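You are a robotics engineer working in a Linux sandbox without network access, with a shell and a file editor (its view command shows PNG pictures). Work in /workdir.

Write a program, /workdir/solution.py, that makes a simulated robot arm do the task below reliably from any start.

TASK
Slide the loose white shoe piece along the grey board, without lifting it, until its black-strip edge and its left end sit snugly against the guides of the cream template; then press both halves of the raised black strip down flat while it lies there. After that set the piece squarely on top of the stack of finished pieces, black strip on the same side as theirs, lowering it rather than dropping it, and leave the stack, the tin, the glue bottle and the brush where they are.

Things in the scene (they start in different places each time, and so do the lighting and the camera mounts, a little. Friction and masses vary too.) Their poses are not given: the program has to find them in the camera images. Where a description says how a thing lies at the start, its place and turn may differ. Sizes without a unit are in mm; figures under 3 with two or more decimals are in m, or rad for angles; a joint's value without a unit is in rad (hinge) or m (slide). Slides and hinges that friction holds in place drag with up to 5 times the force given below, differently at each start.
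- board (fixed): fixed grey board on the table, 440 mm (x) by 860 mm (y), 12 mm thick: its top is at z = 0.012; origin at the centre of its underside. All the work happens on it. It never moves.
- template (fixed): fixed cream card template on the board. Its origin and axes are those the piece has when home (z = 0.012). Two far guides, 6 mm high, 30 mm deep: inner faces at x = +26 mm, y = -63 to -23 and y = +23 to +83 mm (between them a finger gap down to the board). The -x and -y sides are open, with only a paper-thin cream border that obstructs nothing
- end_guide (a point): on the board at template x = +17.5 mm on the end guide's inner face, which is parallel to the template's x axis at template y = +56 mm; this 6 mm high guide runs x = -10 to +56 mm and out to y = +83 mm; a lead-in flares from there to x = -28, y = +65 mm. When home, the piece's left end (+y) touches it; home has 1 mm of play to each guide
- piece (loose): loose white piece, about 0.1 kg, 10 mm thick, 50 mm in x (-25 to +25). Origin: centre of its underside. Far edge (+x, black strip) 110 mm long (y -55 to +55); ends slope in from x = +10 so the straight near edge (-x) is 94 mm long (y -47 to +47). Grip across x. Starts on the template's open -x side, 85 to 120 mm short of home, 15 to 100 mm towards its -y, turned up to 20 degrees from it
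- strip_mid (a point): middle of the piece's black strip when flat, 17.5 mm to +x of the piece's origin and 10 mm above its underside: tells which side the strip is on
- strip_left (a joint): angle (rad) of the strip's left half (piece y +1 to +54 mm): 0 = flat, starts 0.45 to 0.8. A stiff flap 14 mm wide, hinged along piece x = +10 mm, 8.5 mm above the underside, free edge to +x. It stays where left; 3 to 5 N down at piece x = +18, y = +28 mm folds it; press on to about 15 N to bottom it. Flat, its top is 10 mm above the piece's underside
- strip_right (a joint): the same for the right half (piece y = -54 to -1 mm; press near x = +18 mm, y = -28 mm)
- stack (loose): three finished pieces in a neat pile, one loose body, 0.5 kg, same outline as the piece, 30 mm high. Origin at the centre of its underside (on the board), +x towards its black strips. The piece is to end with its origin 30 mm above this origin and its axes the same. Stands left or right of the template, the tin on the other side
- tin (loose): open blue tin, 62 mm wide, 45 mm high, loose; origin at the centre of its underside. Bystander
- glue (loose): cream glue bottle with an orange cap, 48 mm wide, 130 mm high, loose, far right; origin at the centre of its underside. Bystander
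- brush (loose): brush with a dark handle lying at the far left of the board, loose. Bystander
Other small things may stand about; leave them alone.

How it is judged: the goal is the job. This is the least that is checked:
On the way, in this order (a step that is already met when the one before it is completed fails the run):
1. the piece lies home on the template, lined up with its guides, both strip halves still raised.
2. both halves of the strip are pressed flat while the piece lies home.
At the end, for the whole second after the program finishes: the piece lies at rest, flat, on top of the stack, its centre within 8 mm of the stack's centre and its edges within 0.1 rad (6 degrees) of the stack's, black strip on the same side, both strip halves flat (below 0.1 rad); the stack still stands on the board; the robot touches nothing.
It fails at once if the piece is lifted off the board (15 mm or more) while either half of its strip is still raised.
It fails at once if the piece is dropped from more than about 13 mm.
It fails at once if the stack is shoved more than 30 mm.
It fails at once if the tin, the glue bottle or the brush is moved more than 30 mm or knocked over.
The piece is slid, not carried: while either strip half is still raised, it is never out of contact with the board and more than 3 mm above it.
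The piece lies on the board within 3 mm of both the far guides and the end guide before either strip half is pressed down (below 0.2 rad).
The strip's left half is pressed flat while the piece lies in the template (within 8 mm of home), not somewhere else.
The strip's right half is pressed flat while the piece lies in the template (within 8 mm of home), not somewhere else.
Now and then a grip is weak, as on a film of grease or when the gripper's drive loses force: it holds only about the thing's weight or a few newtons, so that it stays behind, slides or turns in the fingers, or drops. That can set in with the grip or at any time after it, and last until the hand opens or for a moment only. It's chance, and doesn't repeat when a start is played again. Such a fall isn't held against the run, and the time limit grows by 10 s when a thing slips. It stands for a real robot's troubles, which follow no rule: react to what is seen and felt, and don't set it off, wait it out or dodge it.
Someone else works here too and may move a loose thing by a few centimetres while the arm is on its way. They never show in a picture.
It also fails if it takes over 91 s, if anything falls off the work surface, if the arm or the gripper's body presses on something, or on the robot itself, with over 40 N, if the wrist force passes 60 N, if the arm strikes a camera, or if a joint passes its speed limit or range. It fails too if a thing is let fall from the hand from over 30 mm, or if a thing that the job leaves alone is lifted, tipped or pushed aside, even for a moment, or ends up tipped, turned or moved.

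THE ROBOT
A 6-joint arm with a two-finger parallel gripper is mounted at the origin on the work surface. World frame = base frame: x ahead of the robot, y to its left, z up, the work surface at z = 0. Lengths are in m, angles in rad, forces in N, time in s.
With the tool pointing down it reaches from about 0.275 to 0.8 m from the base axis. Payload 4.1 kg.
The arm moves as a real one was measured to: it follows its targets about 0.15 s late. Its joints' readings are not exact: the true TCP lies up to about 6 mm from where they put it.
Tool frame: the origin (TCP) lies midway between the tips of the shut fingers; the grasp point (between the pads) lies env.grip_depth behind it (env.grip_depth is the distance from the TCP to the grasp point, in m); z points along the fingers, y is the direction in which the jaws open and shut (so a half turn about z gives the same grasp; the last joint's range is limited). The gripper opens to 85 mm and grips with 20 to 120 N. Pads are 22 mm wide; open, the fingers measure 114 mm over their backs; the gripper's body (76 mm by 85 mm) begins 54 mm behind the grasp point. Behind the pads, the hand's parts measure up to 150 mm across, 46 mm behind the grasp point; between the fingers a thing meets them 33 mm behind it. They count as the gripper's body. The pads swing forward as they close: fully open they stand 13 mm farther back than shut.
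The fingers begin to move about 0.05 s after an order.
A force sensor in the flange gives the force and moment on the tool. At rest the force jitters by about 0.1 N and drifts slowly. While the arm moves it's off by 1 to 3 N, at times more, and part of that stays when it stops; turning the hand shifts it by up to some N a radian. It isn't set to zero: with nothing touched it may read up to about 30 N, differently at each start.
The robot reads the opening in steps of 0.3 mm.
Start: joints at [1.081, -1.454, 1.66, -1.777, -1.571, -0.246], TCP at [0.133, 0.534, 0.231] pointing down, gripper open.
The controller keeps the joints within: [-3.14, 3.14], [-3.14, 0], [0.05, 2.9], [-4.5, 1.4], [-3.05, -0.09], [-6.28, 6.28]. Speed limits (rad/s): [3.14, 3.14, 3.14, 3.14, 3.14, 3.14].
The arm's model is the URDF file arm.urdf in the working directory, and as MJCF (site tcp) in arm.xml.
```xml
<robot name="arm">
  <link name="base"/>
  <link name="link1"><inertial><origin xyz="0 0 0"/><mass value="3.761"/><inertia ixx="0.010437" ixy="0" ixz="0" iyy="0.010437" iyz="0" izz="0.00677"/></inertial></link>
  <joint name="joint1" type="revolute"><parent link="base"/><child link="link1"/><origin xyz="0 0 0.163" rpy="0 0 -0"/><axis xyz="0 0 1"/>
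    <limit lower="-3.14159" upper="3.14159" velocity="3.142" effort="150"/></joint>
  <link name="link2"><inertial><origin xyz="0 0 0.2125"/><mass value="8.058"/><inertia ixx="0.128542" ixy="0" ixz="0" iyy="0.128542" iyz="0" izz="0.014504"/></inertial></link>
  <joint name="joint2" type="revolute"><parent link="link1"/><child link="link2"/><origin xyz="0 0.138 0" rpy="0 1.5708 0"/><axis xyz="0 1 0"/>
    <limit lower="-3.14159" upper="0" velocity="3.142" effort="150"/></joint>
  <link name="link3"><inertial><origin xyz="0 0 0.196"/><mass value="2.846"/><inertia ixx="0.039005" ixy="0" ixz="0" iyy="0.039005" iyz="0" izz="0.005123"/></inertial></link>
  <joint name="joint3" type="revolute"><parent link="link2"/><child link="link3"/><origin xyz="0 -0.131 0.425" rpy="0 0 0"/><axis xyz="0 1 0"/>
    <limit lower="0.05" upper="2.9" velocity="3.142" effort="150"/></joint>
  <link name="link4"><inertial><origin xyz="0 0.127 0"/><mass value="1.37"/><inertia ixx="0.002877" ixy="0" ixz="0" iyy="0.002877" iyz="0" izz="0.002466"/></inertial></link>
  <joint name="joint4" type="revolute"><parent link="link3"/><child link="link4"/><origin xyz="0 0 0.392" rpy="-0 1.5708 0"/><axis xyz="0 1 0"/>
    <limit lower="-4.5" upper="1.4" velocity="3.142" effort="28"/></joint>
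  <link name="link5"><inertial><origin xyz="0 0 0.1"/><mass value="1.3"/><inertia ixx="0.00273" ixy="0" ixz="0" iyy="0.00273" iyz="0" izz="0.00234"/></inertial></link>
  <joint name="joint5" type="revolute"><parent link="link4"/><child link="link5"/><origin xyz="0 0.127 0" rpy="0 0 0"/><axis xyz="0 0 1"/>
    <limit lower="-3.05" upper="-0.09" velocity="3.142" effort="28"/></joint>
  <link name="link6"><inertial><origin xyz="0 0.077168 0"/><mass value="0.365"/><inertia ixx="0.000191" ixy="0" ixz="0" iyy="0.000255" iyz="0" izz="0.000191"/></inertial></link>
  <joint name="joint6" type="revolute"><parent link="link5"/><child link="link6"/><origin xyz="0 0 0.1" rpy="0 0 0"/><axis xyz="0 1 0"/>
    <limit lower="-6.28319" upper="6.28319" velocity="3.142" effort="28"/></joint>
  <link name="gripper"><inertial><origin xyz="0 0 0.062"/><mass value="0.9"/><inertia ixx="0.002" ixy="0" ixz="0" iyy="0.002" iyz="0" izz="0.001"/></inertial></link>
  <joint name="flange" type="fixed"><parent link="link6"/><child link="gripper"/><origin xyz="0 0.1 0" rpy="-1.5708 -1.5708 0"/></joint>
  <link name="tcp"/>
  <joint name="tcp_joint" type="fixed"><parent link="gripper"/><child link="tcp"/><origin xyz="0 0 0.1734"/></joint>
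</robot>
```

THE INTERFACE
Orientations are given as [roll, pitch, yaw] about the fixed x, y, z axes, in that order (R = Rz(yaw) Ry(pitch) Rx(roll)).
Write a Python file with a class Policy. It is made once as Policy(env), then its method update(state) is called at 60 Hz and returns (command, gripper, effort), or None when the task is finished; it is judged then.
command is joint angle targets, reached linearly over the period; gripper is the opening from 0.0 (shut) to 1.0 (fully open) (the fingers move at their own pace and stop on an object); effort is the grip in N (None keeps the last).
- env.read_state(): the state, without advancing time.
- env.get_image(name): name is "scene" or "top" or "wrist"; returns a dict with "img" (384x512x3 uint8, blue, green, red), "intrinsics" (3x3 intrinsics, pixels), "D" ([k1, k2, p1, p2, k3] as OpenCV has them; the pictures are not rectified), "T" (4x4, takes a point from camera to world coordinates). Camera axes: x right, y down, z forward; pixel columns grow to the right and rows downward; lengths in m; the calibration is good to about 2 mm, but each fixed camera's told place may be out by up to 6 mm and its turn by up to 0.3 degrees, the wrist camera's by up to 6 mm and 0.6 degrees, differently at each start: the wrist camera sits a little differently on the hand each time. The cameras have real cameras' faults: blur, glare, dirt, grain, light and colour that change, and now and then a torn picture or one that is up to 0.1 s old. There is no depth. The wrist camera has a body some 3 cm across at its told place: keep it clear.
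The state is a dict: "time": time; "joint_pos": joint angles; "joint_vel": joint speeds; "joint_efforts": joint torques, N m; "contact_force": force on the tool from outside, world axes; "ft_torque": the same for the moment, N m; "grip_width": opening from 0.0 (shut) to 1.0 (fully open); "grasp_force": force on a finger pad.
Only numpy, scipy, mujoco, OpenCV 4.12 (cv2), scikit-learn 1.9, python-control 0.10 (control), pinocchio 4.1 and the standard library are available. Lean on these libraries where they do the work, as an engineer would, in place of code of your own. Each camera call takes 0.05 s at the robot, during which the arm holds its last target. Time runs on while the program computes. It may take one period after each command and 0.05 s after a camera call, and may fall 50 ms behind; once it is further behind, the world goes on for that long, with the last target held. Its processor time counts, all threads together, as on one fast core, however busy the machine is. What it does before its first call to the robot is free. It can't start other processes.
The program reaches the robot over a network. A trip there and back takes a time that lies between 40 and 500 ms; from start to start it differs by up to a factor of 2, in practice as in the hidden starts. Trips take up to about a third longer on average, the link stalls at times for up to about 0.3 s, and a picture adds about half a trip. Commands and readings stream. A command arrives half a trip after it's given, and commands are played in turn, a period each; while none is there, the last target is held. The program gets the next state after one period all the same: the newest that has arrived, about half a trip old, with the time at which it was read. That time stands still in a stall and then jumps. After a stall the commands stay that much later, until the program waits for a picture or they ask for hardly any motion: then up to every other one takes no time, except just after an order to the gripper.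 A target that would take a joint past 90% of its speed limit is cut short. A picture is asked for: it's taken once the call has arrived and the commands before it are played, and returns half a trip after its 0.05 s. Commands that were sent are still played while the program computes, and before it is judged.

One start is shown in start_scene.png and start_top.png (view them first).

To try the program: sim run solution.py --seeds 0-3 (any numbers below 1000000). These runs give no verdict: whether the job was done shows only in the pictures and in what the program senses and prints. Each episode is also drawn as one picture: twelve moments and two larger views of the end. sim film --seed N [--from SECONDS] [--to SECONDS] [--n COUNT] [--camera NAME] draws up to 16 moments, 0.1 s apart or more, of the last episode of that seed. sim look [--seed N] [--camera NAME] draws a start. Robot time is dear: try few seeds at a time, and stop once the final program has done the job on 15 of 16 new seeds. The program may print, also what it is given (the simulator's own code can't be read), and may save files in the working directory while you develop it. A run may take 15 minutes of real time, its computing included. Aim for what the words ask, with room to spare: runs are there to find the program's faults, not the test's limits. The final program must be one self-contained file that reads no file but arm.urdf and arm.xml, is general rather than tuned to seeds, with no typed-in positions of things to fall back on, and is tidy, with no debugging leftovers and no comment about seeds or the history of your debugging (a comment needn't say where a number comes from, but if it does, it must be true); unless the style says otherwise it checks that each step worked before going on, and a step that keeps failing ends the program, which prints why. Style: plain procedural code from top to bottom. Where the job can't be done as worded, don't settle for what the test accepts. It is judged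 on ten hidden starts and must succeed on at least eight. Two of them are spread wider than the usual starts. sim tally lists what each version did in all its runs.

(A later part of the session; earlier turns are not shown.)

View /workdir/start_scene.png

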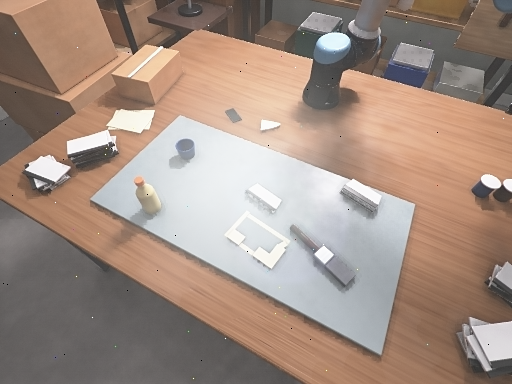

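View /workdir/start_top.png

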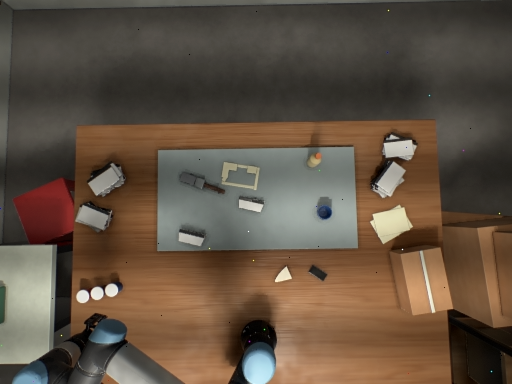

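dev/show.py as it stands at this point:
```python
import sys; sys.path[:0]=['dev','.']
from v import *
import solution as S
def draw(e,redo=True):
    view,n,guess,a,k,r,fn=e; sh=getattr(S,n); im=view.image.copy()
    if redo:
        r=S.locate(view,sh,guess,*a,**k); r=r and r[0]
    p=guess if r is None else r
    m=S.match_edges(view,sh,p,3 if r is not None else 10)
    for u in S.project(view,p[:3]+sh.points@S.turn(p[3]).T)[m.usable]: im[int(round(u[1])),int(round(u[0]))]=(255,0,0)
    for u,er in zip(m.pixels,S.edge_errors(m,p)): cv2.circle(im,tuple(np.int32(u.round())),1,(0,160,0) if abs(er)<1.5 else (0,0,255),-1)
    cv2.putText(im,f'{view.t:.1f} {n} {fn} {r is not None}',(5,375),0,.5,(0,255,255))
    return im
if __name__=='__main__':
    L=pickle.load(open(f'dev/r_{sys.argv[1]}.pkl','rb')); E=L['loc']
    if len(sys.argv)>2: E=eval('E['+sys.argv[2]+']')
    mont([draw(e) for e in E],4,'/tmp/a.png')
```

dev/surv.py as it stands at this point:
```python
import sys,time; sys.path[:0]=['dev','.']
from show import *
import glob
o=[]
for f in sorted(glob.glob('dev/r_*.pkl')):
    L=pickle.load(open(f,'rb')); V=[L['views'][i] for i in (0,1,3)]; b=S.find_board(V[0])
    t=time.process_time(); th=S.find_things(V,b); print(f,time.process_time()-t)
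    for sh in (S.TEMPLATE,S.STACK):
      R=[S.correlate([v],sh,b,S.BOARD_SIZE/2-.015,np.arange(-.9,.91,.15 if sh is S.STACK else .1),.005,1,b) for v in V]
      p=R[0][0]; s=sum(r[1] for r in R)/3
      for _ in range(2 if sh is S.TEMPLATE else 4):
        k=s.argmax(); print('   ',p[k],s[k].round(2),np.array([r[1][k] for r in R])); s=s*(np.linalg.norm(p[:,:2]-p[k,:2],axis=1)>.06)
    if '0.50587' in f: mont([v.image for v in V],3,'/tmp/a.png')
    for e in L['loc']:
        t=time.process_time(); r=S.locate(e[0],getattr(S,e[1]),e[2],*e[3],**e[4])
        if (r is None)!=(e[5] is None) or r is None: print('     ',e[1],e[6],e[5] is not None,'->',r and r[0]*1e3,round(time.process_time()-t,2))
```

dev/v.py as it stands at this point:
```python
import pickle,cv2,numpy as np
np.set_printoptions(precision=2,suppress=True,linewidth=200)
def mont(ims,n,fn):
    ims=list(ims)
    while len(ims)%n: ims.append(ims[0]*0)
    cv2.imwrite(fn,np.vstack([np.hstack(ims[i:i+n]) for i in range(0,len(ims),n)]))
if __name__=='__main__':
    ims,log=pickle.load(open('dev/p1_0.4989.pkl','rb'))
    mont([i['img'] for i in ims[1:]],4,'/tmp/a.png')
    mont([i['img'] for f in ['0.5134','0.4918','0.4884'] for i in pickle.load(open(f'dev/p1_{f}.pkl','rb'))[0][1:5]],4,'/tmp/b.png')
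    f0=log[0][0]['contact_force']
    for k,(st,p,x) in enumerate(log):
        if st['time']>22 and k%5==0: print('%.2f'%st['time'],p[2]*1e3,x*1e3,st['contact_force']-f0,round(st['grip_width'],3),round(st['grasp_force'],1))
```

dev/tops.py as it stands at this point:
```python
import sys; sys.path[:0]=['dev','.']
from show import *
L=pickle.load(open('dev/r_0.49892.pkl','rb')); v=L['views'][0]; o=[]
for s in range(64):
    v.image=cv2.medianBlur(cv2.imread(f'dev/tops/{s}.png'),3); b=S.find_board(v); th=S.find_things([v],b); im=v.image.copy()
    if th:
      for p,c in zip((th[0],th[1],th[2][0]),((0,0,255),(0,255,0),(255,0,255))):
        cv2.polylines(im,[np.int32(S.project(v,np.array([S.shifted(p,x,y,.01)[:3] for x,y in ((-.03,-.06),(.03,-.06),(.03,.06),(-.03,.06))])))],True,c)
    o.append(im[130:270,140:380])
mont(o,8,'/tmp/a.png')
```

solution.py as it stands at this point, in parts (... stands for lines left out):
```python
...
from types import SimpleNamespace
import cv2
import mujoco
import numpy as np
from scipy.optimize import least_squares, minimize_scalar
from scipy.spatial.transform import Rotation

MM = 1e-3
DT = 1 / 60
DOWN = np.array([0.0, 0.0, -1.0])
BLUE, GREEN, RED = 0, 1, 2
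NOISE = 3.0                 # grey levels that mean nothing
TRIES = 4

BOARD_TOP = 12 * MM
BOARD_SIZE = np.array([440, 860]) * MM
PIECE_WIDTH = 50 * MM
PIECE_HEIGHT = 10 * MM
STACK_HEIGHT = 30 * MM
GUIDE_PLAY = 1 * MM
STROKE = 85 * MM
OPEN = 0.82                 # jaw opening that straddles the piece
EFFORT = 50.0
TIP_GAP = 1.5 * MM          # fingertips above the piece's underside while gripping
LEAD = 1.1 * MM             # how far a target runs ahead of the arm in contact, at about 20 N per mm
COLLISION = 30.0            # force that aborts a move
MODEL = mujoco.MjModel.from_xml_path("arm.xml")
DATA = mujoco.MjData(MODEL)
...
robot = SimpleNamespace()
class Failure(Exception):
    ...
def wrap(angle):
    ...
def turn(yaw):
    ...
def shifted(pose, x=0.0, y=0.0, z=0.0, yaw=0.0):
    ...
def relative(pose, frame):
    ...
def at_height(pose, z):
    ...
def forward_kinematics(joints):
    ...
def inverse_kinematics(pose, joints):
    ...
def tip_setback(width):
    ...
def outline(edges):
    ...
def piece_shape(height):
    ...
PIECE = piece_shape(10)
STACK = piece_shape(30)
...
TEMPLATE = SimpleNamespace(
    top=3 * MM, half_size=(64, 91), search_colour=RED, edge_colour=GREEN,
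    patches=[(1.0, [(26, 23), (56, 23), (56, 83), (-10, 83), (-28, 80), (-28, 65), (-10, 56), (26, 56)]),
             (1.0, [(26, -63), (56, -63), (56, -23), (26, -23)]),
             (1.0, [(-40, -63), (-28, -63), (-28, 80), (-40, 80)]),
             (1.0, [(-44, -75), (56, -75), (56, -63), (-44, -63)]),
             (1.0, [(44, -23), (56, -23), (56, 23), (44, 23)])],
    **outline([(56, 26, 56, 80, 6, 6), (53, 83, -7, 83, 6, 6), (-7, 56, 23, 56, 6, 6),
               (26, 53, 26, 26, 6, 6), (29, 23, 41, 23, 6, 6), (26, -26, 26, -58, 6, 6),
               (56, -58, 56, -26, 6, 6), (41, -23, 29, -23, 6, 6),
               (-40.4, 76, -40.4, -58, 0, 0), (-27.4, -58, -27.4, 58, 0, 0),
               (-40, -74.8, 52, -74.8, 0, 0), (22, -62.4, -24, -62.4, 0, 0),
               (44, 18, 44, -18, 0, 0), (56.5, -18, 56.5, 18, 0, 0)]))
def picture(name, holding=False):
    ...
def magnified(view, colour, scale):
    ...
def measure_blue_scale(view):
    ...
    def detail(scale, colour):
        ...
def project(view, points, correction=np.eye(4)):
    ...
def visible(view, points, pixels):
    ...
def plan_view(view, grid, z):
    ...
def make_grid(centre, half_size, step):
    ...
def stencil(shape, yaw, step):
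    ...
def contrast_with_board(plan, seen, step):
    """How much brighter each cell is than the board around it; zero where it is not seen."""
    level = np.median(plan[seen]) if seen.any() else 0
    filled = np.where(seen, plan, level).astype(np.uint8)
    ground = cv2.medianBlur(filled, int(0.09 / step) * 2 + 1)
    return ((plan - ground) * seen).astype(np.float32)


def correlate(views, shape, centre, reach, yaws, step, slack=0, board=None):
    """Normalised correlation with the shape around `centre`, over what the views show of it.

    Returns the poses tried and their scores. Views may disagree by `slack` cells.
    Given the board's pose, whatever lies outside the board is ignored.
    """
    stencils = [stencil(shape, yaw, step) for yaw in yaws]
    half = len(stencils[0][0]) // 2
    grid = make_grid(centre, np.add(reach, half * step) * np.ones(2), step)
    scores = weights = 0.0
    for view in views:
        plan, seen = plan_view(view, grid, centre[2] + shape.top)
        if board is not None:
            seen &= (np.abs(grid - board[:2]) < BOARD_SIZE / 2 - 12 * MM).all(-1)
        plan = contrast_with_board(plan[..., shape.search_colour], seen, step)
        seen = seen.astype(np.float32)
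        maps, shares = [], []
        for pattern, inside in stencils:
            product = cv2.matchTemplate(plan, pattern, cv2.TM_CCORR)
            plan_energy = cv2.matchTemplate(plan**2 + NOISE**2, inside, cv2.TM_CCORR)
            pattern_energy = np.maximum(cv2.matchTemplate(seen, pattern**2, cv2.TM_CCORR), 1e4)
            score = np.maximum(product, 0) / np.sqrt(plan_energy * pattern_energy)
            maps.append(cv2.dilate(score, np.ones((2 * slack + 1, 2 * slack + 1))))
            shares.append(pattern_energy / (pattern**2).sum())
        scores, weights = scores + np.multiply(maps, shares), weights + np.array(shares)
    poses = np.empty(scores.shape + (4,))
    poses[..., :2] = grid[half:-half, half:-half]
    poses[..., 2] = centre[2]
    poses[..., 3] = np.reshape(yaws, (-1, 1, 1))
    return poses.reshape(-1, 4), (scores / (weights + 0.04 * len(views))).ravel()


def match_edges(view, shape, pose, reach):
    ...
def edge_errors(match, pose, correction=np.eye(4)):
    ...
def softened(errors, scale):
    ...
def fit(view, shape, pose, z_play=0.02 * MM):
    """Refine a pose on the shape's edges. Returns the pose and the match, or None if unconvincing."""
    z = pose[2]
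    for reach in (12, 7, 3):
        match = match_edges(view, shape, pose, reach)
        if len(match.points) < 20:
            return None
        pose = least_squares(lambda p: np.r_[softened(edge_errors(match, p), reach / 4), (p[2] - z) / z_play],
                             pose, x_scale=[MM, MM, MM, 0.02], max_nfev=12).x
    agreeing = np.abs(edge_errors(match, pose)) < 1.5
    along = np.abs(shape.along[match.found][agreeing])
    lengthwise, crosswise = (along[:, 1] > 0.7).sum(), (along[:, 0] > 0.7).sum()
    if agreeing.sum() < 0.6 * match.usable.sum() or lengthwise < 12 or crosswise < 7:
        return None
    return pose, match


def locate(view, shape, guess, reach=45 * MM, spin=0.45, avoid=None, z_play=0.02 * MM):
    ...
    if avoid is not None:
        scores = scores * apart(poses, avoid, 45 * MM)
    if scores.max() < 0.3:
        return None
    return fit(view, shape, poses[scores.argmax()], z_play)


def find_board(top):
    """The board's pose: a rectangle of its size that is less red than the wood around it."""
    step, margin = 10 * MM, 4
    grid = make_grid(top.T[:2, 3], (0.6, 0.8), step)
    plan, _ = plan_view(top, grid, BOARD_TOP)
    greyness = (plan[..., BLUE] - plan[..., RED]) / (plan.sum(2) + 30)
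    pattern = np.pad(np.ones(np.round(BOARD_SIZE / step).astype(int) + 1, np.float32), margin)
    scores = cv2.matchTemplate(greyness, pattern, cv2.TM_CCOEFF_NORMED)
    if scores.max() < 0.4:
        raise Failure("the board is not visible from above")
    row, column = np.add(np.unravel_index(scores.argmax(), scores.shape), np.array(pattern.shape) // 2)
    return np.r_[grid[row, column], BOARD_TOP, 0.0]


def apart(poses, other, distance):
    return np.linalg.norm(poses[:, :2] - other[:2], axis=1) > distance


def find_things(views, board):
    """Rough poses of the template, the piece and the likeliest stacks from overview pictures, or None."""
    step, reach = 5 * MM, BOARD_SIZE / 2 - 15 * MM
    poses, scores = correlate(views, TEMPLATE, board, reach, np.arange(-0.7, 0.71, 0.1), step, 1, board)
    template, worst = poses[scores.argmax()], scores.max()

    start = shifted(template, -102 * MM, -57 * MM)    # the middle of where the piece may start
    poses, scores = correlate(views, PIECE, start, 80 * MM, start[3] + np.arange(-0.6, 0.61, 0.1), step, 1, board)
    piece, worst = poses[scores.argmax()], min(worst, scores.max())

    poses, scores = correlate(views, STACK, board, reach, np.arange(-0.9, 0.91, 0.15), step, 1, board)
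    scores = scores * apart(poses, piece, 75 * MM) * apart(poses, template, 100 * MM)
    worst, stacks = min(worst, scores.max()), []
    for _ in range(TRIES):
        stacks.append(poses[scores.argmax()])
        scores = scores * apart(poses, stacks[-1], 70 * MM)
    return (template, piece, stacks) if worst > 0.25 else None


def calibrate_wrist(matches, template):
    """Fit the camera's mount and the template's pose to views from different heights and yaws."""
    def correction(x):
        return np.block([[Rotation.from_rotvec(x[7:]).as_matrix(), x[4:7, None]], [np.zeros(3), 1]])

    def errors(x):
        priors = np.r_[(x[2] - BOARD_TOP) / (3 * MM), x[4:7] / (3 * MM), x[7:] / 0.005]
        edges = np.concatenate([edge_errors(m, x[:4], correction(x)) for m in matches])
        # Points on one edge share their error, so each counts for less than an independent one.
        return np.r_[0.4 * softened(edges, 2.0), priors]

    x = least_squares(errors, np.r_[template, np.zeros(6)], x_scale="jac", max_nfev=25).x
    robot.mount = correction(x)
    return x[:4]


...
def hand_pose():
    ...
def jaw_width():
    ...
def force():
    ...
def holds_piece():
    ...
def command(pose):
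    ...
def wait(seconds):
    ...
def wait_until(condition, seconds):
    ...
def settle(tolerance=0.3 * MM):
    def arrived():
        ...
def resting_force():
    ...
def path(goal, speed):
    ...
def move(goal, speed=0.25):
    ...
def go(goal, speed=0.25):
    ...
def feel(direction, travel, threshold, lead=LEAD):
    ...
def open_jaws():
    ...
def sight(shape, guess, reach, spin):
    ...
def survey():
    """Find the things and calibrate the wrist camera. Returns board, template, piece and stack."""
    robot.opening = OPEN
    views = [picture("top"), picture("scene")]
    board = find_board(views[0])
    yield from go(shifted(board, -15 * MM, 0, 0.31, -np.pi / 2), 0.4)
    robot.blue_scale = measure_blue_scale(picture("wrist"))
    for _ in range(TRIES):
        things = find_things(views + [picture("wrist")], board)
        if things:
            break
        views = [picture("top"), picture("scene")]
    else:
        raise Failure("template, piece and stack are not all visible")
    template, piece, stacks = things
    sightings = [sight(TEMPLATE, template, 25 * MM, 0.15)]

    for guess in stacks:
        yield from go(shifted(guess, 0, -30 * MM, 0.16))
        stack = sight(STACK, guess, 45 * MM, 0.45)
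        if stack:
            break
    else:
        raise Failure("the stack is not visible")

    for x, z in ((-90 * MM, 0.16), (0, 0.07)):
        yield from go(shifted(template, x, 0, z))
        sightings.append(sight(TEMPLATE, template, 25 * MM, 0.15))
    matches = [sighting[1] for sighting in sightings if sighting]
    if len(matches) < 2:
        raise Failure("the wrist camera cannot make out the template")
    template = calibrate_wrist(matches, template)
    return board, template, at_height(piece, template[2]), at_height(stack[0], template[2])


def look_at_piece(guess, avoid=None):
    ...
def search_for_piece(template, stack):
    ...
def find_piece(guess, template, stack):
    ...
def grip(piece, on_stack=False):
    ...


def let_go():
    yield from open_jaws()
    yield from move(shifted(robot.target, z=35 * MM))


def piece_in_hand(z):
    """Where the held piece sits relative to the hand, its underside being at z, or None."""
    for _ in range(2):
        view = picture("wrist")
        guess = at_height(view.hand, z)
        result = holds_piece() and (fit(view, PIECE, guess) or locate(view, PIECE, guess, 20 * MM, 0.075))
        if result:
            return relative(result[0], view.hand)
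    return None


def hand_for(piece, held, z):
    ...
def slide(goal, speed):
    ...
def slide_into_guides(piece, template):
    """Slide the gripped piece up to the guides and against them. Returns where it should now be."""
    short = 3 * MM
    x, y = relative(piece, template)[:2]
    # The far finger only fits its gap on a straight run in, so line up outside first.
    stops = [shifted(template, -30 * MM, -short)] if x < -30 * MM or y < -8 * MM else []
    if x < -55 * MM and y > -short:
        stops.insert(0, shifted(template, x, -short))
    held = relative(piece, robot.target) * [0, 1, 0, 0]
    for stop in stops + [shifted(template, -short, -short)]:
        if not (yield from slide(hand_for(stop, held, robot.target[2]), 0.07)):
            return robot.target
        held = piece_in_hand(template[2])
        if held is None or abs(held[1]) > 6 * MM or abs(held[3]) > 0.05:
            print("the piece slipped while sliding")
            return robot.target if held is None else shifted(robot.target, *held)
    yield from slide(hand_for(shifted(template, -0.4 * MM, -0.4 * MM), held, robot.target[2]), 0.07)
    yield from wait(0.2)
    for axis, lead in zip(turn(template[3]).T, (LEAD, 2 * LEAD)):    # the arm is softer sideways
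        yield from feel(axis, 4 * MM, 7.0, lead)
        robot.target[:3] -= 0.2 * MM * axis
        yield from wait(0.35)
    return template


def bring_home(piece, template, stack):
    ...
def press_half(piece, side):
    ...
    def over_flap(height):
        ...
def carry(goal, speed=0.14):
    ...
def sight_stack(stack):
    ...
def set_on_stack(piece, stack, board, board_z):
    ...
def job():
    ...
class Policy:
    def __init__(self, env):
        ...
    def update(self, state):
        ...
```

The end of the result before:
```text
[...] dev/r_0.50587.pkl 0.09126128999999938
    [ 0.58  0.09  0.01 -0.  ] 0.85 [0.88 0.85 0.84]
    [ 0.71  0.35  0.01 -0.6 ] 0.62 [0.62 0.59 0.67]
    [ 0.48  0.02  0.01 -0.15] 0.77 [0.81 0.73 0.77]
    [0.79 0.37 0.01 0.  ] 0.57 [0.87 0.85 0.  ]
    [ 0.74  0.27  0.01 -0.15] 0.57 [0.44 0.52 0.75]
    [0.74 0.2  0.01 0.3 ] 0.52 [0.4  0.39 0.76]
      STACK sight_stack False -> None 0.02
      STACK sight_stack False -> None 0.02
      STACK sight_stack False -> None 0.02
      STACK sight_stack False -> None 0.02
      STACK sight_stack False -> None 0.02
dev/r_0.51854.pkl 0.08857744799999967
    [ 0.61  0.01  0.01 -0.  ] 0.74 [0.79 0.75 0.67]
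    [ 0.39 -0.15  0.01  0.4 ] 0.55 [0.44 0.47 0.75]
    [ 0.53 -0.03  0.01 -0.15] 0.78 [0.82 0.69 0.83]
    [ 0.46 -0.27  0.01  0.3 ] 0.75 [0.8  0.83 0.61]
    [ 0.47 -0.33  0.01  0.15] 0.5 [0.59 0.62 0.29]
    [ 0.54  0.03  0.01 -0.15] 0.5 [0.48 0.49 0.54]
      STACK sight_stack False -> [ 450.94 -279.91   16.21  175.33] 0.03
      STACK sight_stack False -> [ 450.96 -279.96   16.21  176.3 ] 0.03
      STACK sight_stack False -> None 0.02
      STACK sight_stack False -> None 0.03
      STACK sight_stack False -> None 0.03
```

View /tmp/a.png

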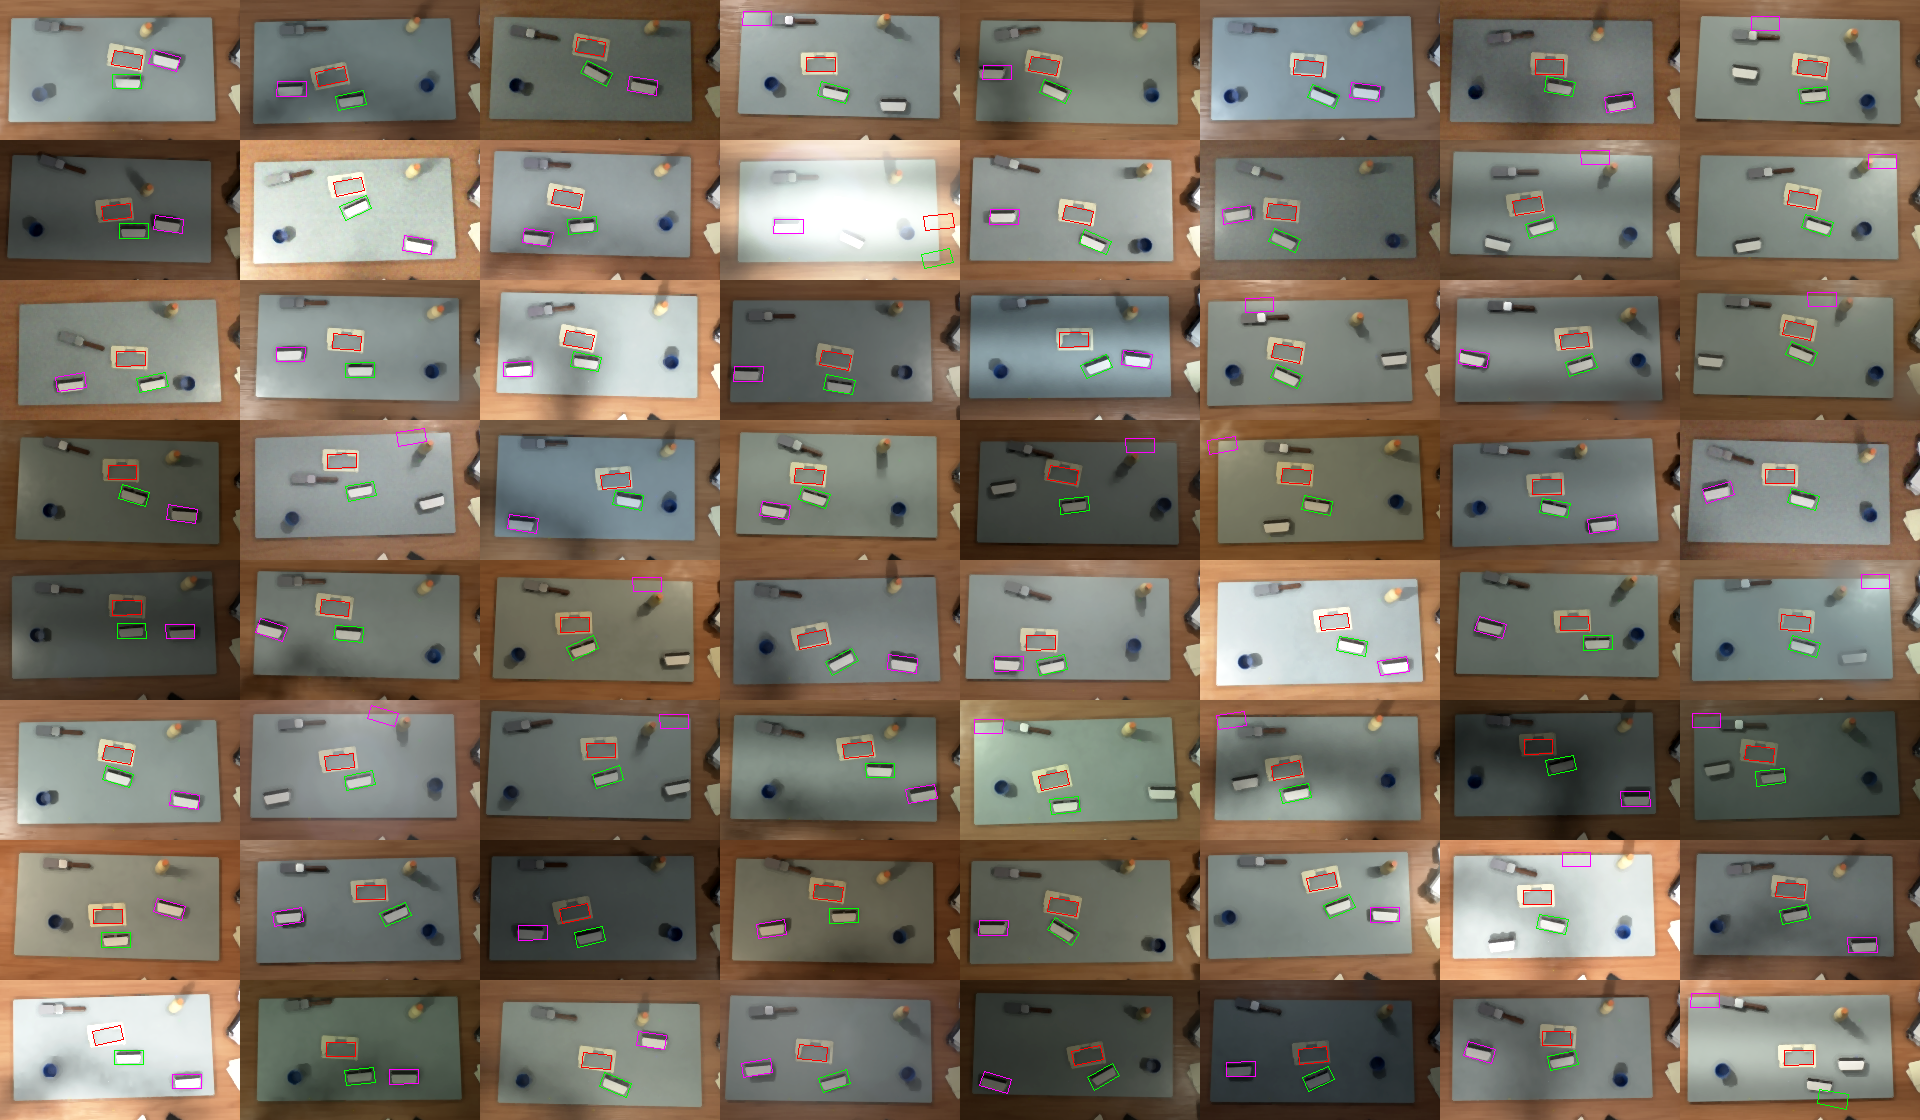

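```bash
cd /workdir; python - <<'E'
s=open('solution.py').read()
def rep(a,b):
    global s
    assert s.count(a)==1,a
    s=s.replace(a,b)
def between(a,b,t):
    global s
    i=s.index(a); j=s.index(b,i); s=s[:i]+t+s[j:]
rep("NOISE = 3.0                 # grey levels that mean nothing\n","FAINT = 0.1                 # contrast that uneven light gives the bare board\n")
rep("NOISE**2","FAINT**2")
rep('"""How much brighter each cell is than the board around it;','"""By what share each cell is brighter than the board around it;')
rep("return ((plan - ground) * seen).astype(np.float32)","return (np.clip((plan - ground) / (ground + 5.0), -0.45, 0.6) * seen).astype(np.float32)")
rep('''        if board is not None:
            seen &= (np.abs(grid - board[:2]) < BOARD_SIZE / 2 - 12 * MM).all(-1)
        plan = contrast_with_board(plan[..., shape.search_colour], seen, step)
''','''        on_board = board is None or (np.abs(grid - board[:2]) < BOARD_SIZE / 2 - 5 * MM).all(-1)
        plan = contrast_with_board(plan[..., shape.search_colour], seen & on_board, step)
''')
between("def find_board(","def apart",'''def find_board(views):
    """The board's pose: a rectangle of its size that is less red than the wood around it."""
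    step, margin = 5 * MM, 6
    grid = make_grid(views[0].T[:2, 3], (0.5, 0.7), step)
    pattern = np.pad(np.ones(np.round(BOARD_SIZE / step).astype(int) + 1, np.float32), margin)
    scores = 0.0
    for view in views:
        plan, _ = plan_view(view, grid, BOARD_TOP)
        greyness = (plan[..., BLUE] - plan[..., RED]) / (plan.sum(2) + 30)
        scores = scores + cv2.matchTemplate(greyness, pattern, cv2.TM_CCOEFF_NORMED) / len(views)
    if scores.max() < 0.3:
        raise Failure("the board is not visible")
    row, column = np.add(np.unravel_index(scores.argmax(), scores.shape), np.array(pattern.shape) // 2)
    return np.r_[grid[row, column], BOARD_TOP, 0.0]


''')
rep("find_board(views[0])","find_board(views)")
open('solution.py','w').write(s)
E
sed -i 's/S.find_board(v)/S.find_board([v])/' dev/tops.py; python dev/tops.py
cat > dev/reg.py <<'E'
import sys,time; sys.path[:0]=['dev','.']
from show import *
import glob
rng=np.random.default_rng(0); bad=[]; n={}
for f in sorted(glob.glob('dev/r_*.pkl')):
    L=pickle.load(open(f,'rb')); V=[L['views'][i] for i in (0,1,3)]; b=S.find_board(V[:2]); th=S.find_things(V,b)
    p,s=S.correlate(V,S.STACK,b,S.BOARD_SIZE/2-.015,np.arange(-.9,.91,.15),.005,1,b)
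    print(f,b[:2]*1e3,th[0],th[1],th[2][0],[s[np.abs(p-q).sum(1).argmin()].round(2) for q in th[2]])
    for e in L['loc']:
        if e[6]=='piece_in_hand':continue
        sh=getattr(S,e[1]); r0=e[5]
        if r0 is None:
            r0=S.locate(e[0],sh,e[2],*e[3],**e[4]); r0=r0 and r0[0]
        if r0 is None: continue
        for k in range(3):
            g=S.shifted(r0,*(rng.uniform(-1,1,4)*[.02,.02,0,.1]*(k>0)))
            r=S.locate(e[0],sh,g,*e[3],**e[4]); d=np.inf if r is None else np.abs(S.relative(r[0],r0)*[1,1,0,.05]).max()
            c=n.setdefault((e[1],e[6]),[0,0]); c[0]+=1
            if d>.001: c[1]+=1; print('   ',e[1],e[6],e[0].t,d); bad.append(draw((e[0],e[1],g)+e[3:]))
print(n)
if bad: mont(bad[:16],4,'/tmp/b.png')
E
python dev/reg.py
```

View /tmp/a.png

```text
dev/r_0.47821.pkl [588.21   1.34] [ 0.59 -0.05  0.01 -0.1 ] [ 0.49 -0.07  0.01  0.1 ] [ 0.57  0.23  0.01 -0.15] [np.float32(0.76), np.float32(0.44), np.float32(0.43), np.float32(0.42)]
    PIECE look_at_piece 19.9583 inf
    PIECE look_at_piece 19.9583 inf
    PIECE look_at_piece 19.9583 0.02441339317792506
    PIECE look_at_piece 25.05 0.027645044057923934
    PIECE look_at_piece 25.05 0.027336157865976367
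    PIECE look_at_piece 25.05 0.027507207777068398
    PIECE look_at_piece 29.8083 0.02818067162717389
    PIECE look_at_piece 29.8083 inf
    PIECE look_at_piece 29.8083 inf
dev/r_0.48142.pkl [591.42  10.77] [0.56 0.1  0.01 0.2 ] [0.46 0.02 0.01 0.2 ] [0.51 0.27 0.01 0.  ] [np.float32(0.8), np.float32(0.48), np.float32(0.41), np.float32(0.41)]
dev/r_0.48247.pkl [587.47  -2.33] [ 0.61  0.14  0.01 -0.2 ] [ 0.5   0.09  0.01 -0.4 ] [0.58 0.36 0.01 0.  ] [np.float32(0.77), np.float32(0.4), np.float32(0.4), np.float32(0.34)]
dev/r_0.49137.pkl [591.37  -2.39] [ 0.59  0.02  0.01 -0.1 ] [ 0.47 -0.04  0.01 -0.4 ] [ 0.49 -0.22  0.01 -0.15] [np.float32(0.82), np.float32(0.47), np.float32(0.45), np.float32(0.43)]
dev/r_0.49285.pkl [592.85   2.72] [ 0.68  0.01  0.01 -0.2 ] [ 0.58 -0.01  0.01 -0.5 ] [ 0.52 -0.21  0.01 -0.15] [np.float32(0.83), np.float32(0.45), np.float32(0.44), np.float32(0.43)]
dev/r_0.49892.pkl [588.92   0.2 ] [ 0.63 -0.06  0.01 -0.2 ] [ 0.54 -0.07  0.01 -0.  ] [ 0.62 -0.22  0.01 -0.3 ] [np.float32(0.82), np.float32(0.49), np.float32(0.43), np.float32(0.43)]
dev/r_0.50587.pkl [590.87  -4.07] [ 0.58  0.09  0.01 -0.  ] [ 0.47  0.02  0.01 -0.2 ] [ 0.43 -0.23  0.01  0.  ] [np.float32(0.73), np.float32(0.54), np.float32(0.41), np.float32(0.39)]
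dev/r_0.51854.pkl [588.54  -3.39] [ 0.61  0.01  0.01 -0.  ] [ 0.53 -0.03  0.01 -0.2 ] [ 0.45 -0.28  0.01  0.15] [np.float32(0.8), np.float32(0.49), np.float32(0.48), np.float32(0.42)]
{('TEMPLATE', 'survey'): [72, 0], ('PIECE', 'look_at_piece'): [108, 9], ('STACK', 'sight_stack'): [30, 0]}
```

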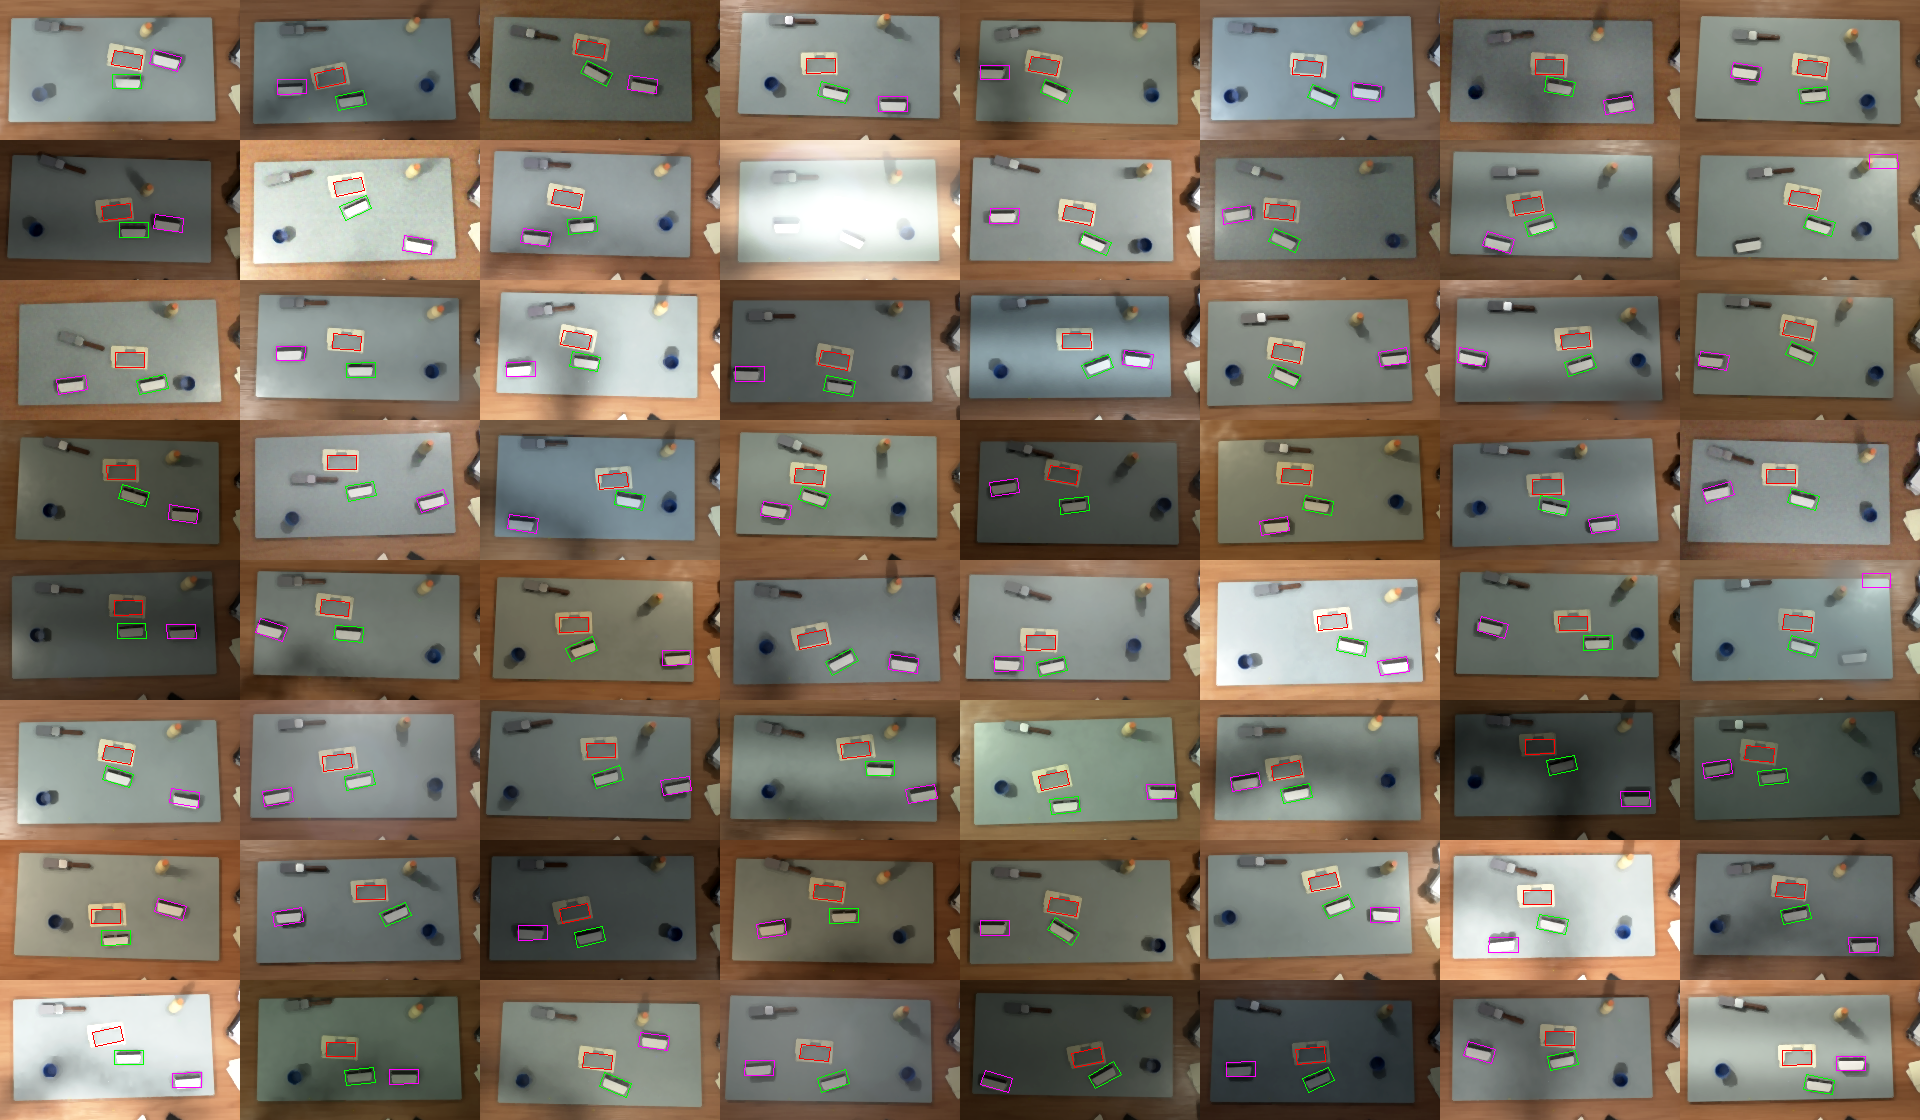

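View /tmp/b.png

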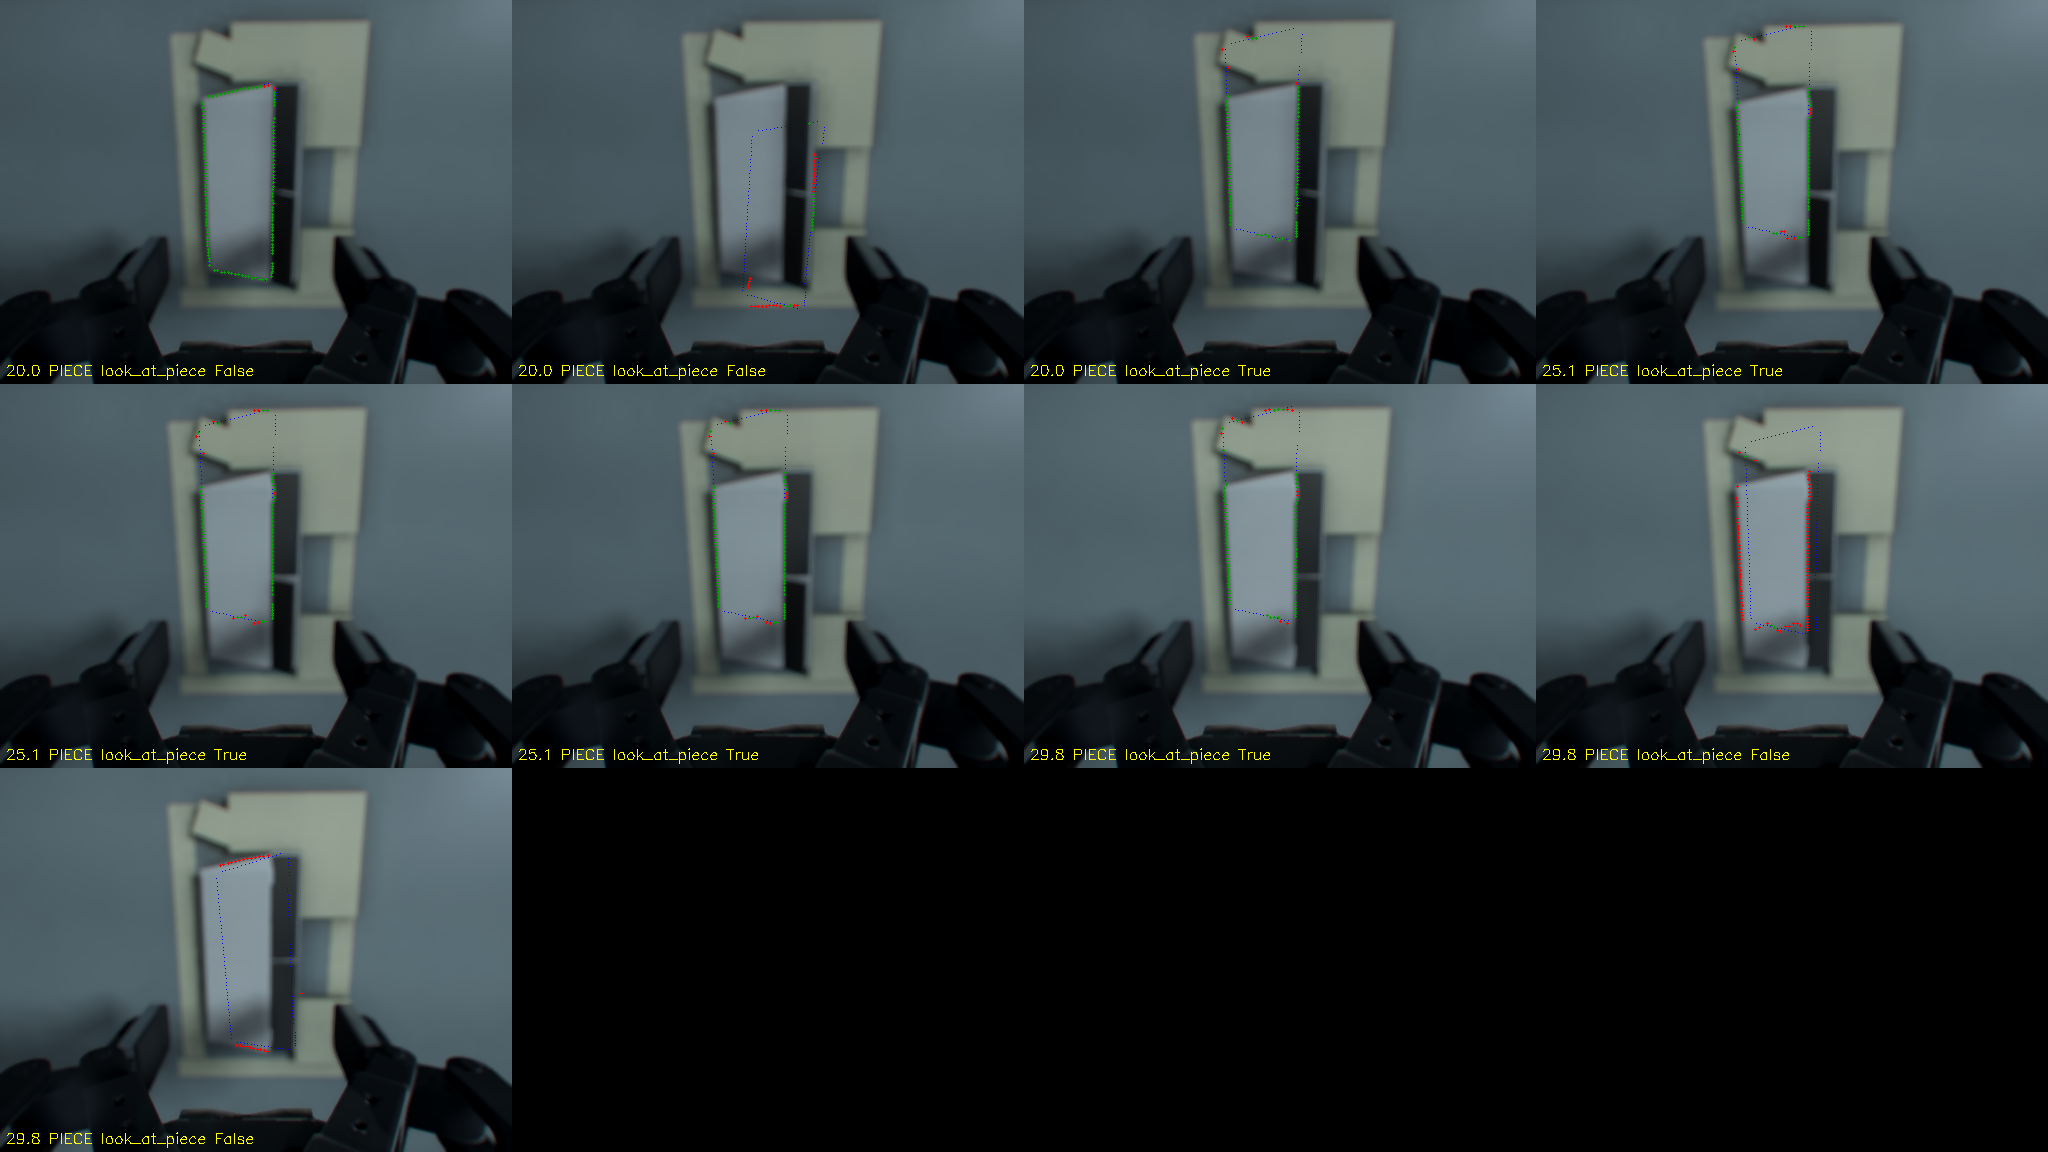

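```bash
cd /workdir; python - <<'E'
s=open('solution.py').read()
def rep(a,b):
    global s
    assert s.count(a)==1,a
    s=s.replace(a,b)
def between(a,b,t):
    global s
    i=s.index(a); j=s.index(b,i); s=s[:i]+t+s[j:]
rep('Returns the pose and the match, or None if unconvincing."""','Returns pose, match and agreement, or None if unconvincing."""')
between("    if agreeing.sum() < 0.6","def find_board",'''    agreement = agreeing.sum() / match.usable.sum()
    if agreement < 0.6 or lengthwise < 12 or crosswise < 7:
        return None
    return SimpleNamespace(pose=pose, match=match, agreement=agreement)


def apart(poses, other, distance):
    return np.linalg.norm(poses[..., :2] - other[:2], axis=-1) > distance


def peaks(poses, scores, count, distance):
    """The best-scoring poses, at least `distance` from each other."""
    best = []
    while len(best) < count and scores.max() > 0.25:
        best.append(poses[scores.argmax()])
        scores = scores * apart(poses, best[-1], distance)
    return best


def locate(view, shape, guess, reach=45 * MM, spin=0.45, avoid=None, z_play=0.02 * MM):
    """Search near a guess, away from the pose `avoid`, and return the best fit, or None."""
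    yaws = guess[3] + np.arange(-spin, spin + 0.01, 0.075)
    poses, scores = correlate([view], shape, guess, reach, yaws, 2.5 * MM)
    if avoid is not None:
        scores = scores * apart(poses, avoid, 45 * MM)
    candidates = peaks(poses, scores, 8, 8 * MM)
    fits = []
    for candidate in candidates[:1] + [guess] + candidates[1:]:
        fits += filter(None, [fit(view, shape, candidate, z_play)])
        if fits and fits[-1].agreement > 0.88:
            break
    return max(fits, key=lambda result: result.agreement, default=None)


''')
rep('''def apart(poses, other, distance):
    return np.linalg.norm(poses[:, :2] - other[:2], axis=1) > distance


''','')
between("    template, worst = poses","def calibrate_wrist",'''    templates = peaks(poses, scores, 1, 0)
    if not templates:
        return None

    start = shifted(templates[0], -102 * MM, -57 * MM)    # the middle of where the piece may start
    poses, scores = correlate(views, PIECE, start, 80 * MM, start[3] + np.arange(-0.6, 0.61, 0.1), step, 1, board)
    pieces = peaks(poses, scores, 1, 0)
    if not pieces:
        return None

    poses, scores = correlate(views, STACK, board, reach, np.arange(-0.9, 0.91, 0.15), step, 1, board)
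    scores = scores * apart(poses, pieces[0], 75 * MM) * apart(poses, templates[0], 100 * MM)
    stacks = peaks(poses, scores, TRIES, 70 * MM)
    return (templates[0], pieces[0], stacks) if stacks else None


''')
s=s.replace("result[0]","result.pose").replace("sighting[1]","sighting.match").replace("stack[0], template[2]","stack.pose, template[2]").replace("seen[0]","seen.pose")
rep("(fit(view, PIECE, guess) or locate(view, PIECE, guess, 20 * MM, 0.075))","locate(view, PIECE, guess, 20 * MM, 0.075)")
rep('''        guess = at_height(view.hand, z)
        result = holds_piece() and locate(view, PIECE, guess,''','''        result = holds_piece() and locate(view, PIECE, at_height(view.hand, z),''')
open('solution.py','w').write(s)
E
sed -i 's/r and r\[0\]/r and r.pose/; s/r0 and r0\[0\]/r0 and r0.pose/; s/relative(r\[0\]/relative(r.pose/' dev/{tail,show,reg}.py
sed -i "s/        if e\[6\]=='piece_in_hand':continue//; s/\*(k>0)))/*(k>0)*(.3 if e[6]=='piece_in_hand' else 1)))/; s/c\[0\]+=1/c[0]+=1; c.append(round(float(r.agreement),2) if r else 0)/; s/^print(n)/print({k:(v[:2],np.percentile(v[2:],[0,10,50])) for k,v in n.items()})/" dev/reg.py; python dev/reg.py
```

```text
dev/r_0.47821.pkl [588.21   1.34] [ 0.59 -0.05  0.01 -0.1 ] [ 0.49 -0.07  0.01  0.1 ] [ 0.57  0.23  0.01 -0.15] [np.float32(0.76), np.float32(0.44), np.float32(0.43), np.float32(0.42)]
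dev/r_0.48142.pkl [591.42  10.77] [0.56 0.1  0.01 0.2 ] [0.46 0.02 0.01 0.2 ] [0.51 0.27 0.01 0.  ] [np.float32(0.8), np.float32(0.48), np.float32(0.41), np.float32(0.41)]
dev/r_0.48247.pkl [587.47  -2.33] [ 0.61  0.14  0.01 -0.2 ] [ 0.5   0.09  0.01 -0.4 ] [0.58 0.36 0.01 0.  ] [np.float32(0.77), np.float32(0.4), np.float32(0.4), np.float32(0.34)]
dev/r_0.49137.pkl [591.37  -2.39] [ 0.59  0.02  0.01 -0.1 ] [ 0.47 -0.04  0.01 -0.4 ] [ 0.49 -0.22  0.01 -0.15] [np.float32(0.82), np.float32(0.47), np.float32(0.45), np.float32(0.43)]
dev/r_0.49285.pkl [592.85   2.72] [ 0.68  0.01  0.01 -0.2 ] [ 0.58 -0.01  0.01 -0.5 ] [ 0.52 -0.21  0.01 -0.15] [np.float32(0.83), np.float32(0.45), np.float32(0.44), np.float32(0.43)]
dev/r_0.49892.pkl [588.92   0.2 ] [ 0.63 -0.06  0.01 -0.2 ] [ 0.54 -0.07  0.01 -0.  ] [ 0.62 -0.22  0.01 -0.3 ] [np.float32(0.82), np.float32(0.49), np.float32(0.43), np.float32(0.43)]
dev/r_0.50587.pkl [590.87  -4.07] [ 0.58  0.09  0.01 -0.  ] [ 0.47  0.02  0.01 -0.2 ] [ 0.43 -0.23  0.01  0.  ] [np.float32(0.73), np.float32(0.54), np.float32(0.41), np.float32(0.39)]
dev/r_0.51854.pkl [588.54  -3.39] [ 0.61  0.01  0.01 -0.  ] [ 0.53 -0.03  0.01 -0.2 ] [ 0.45 -0.28  0.01  0.15] [np.float32(0.8), np.float32(0.49), np.float32(0.48), np.float32(0.42)]
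{('TEMPLATE', 'survey'): ([72, 0], array([0.96, 1.  , 1.  ])), ('PIECE', 'look_at_piece'): ([108, 0], array([0.9 , 0.94, 0.98])), ('STACK', 'sight_stack'): ([30, 0], array([0.92, 0.93, 0.95])), ('PIECE', 'piece_in_hand'): ([24, 0], array([0.87, 0.87, 0.96]))}
```

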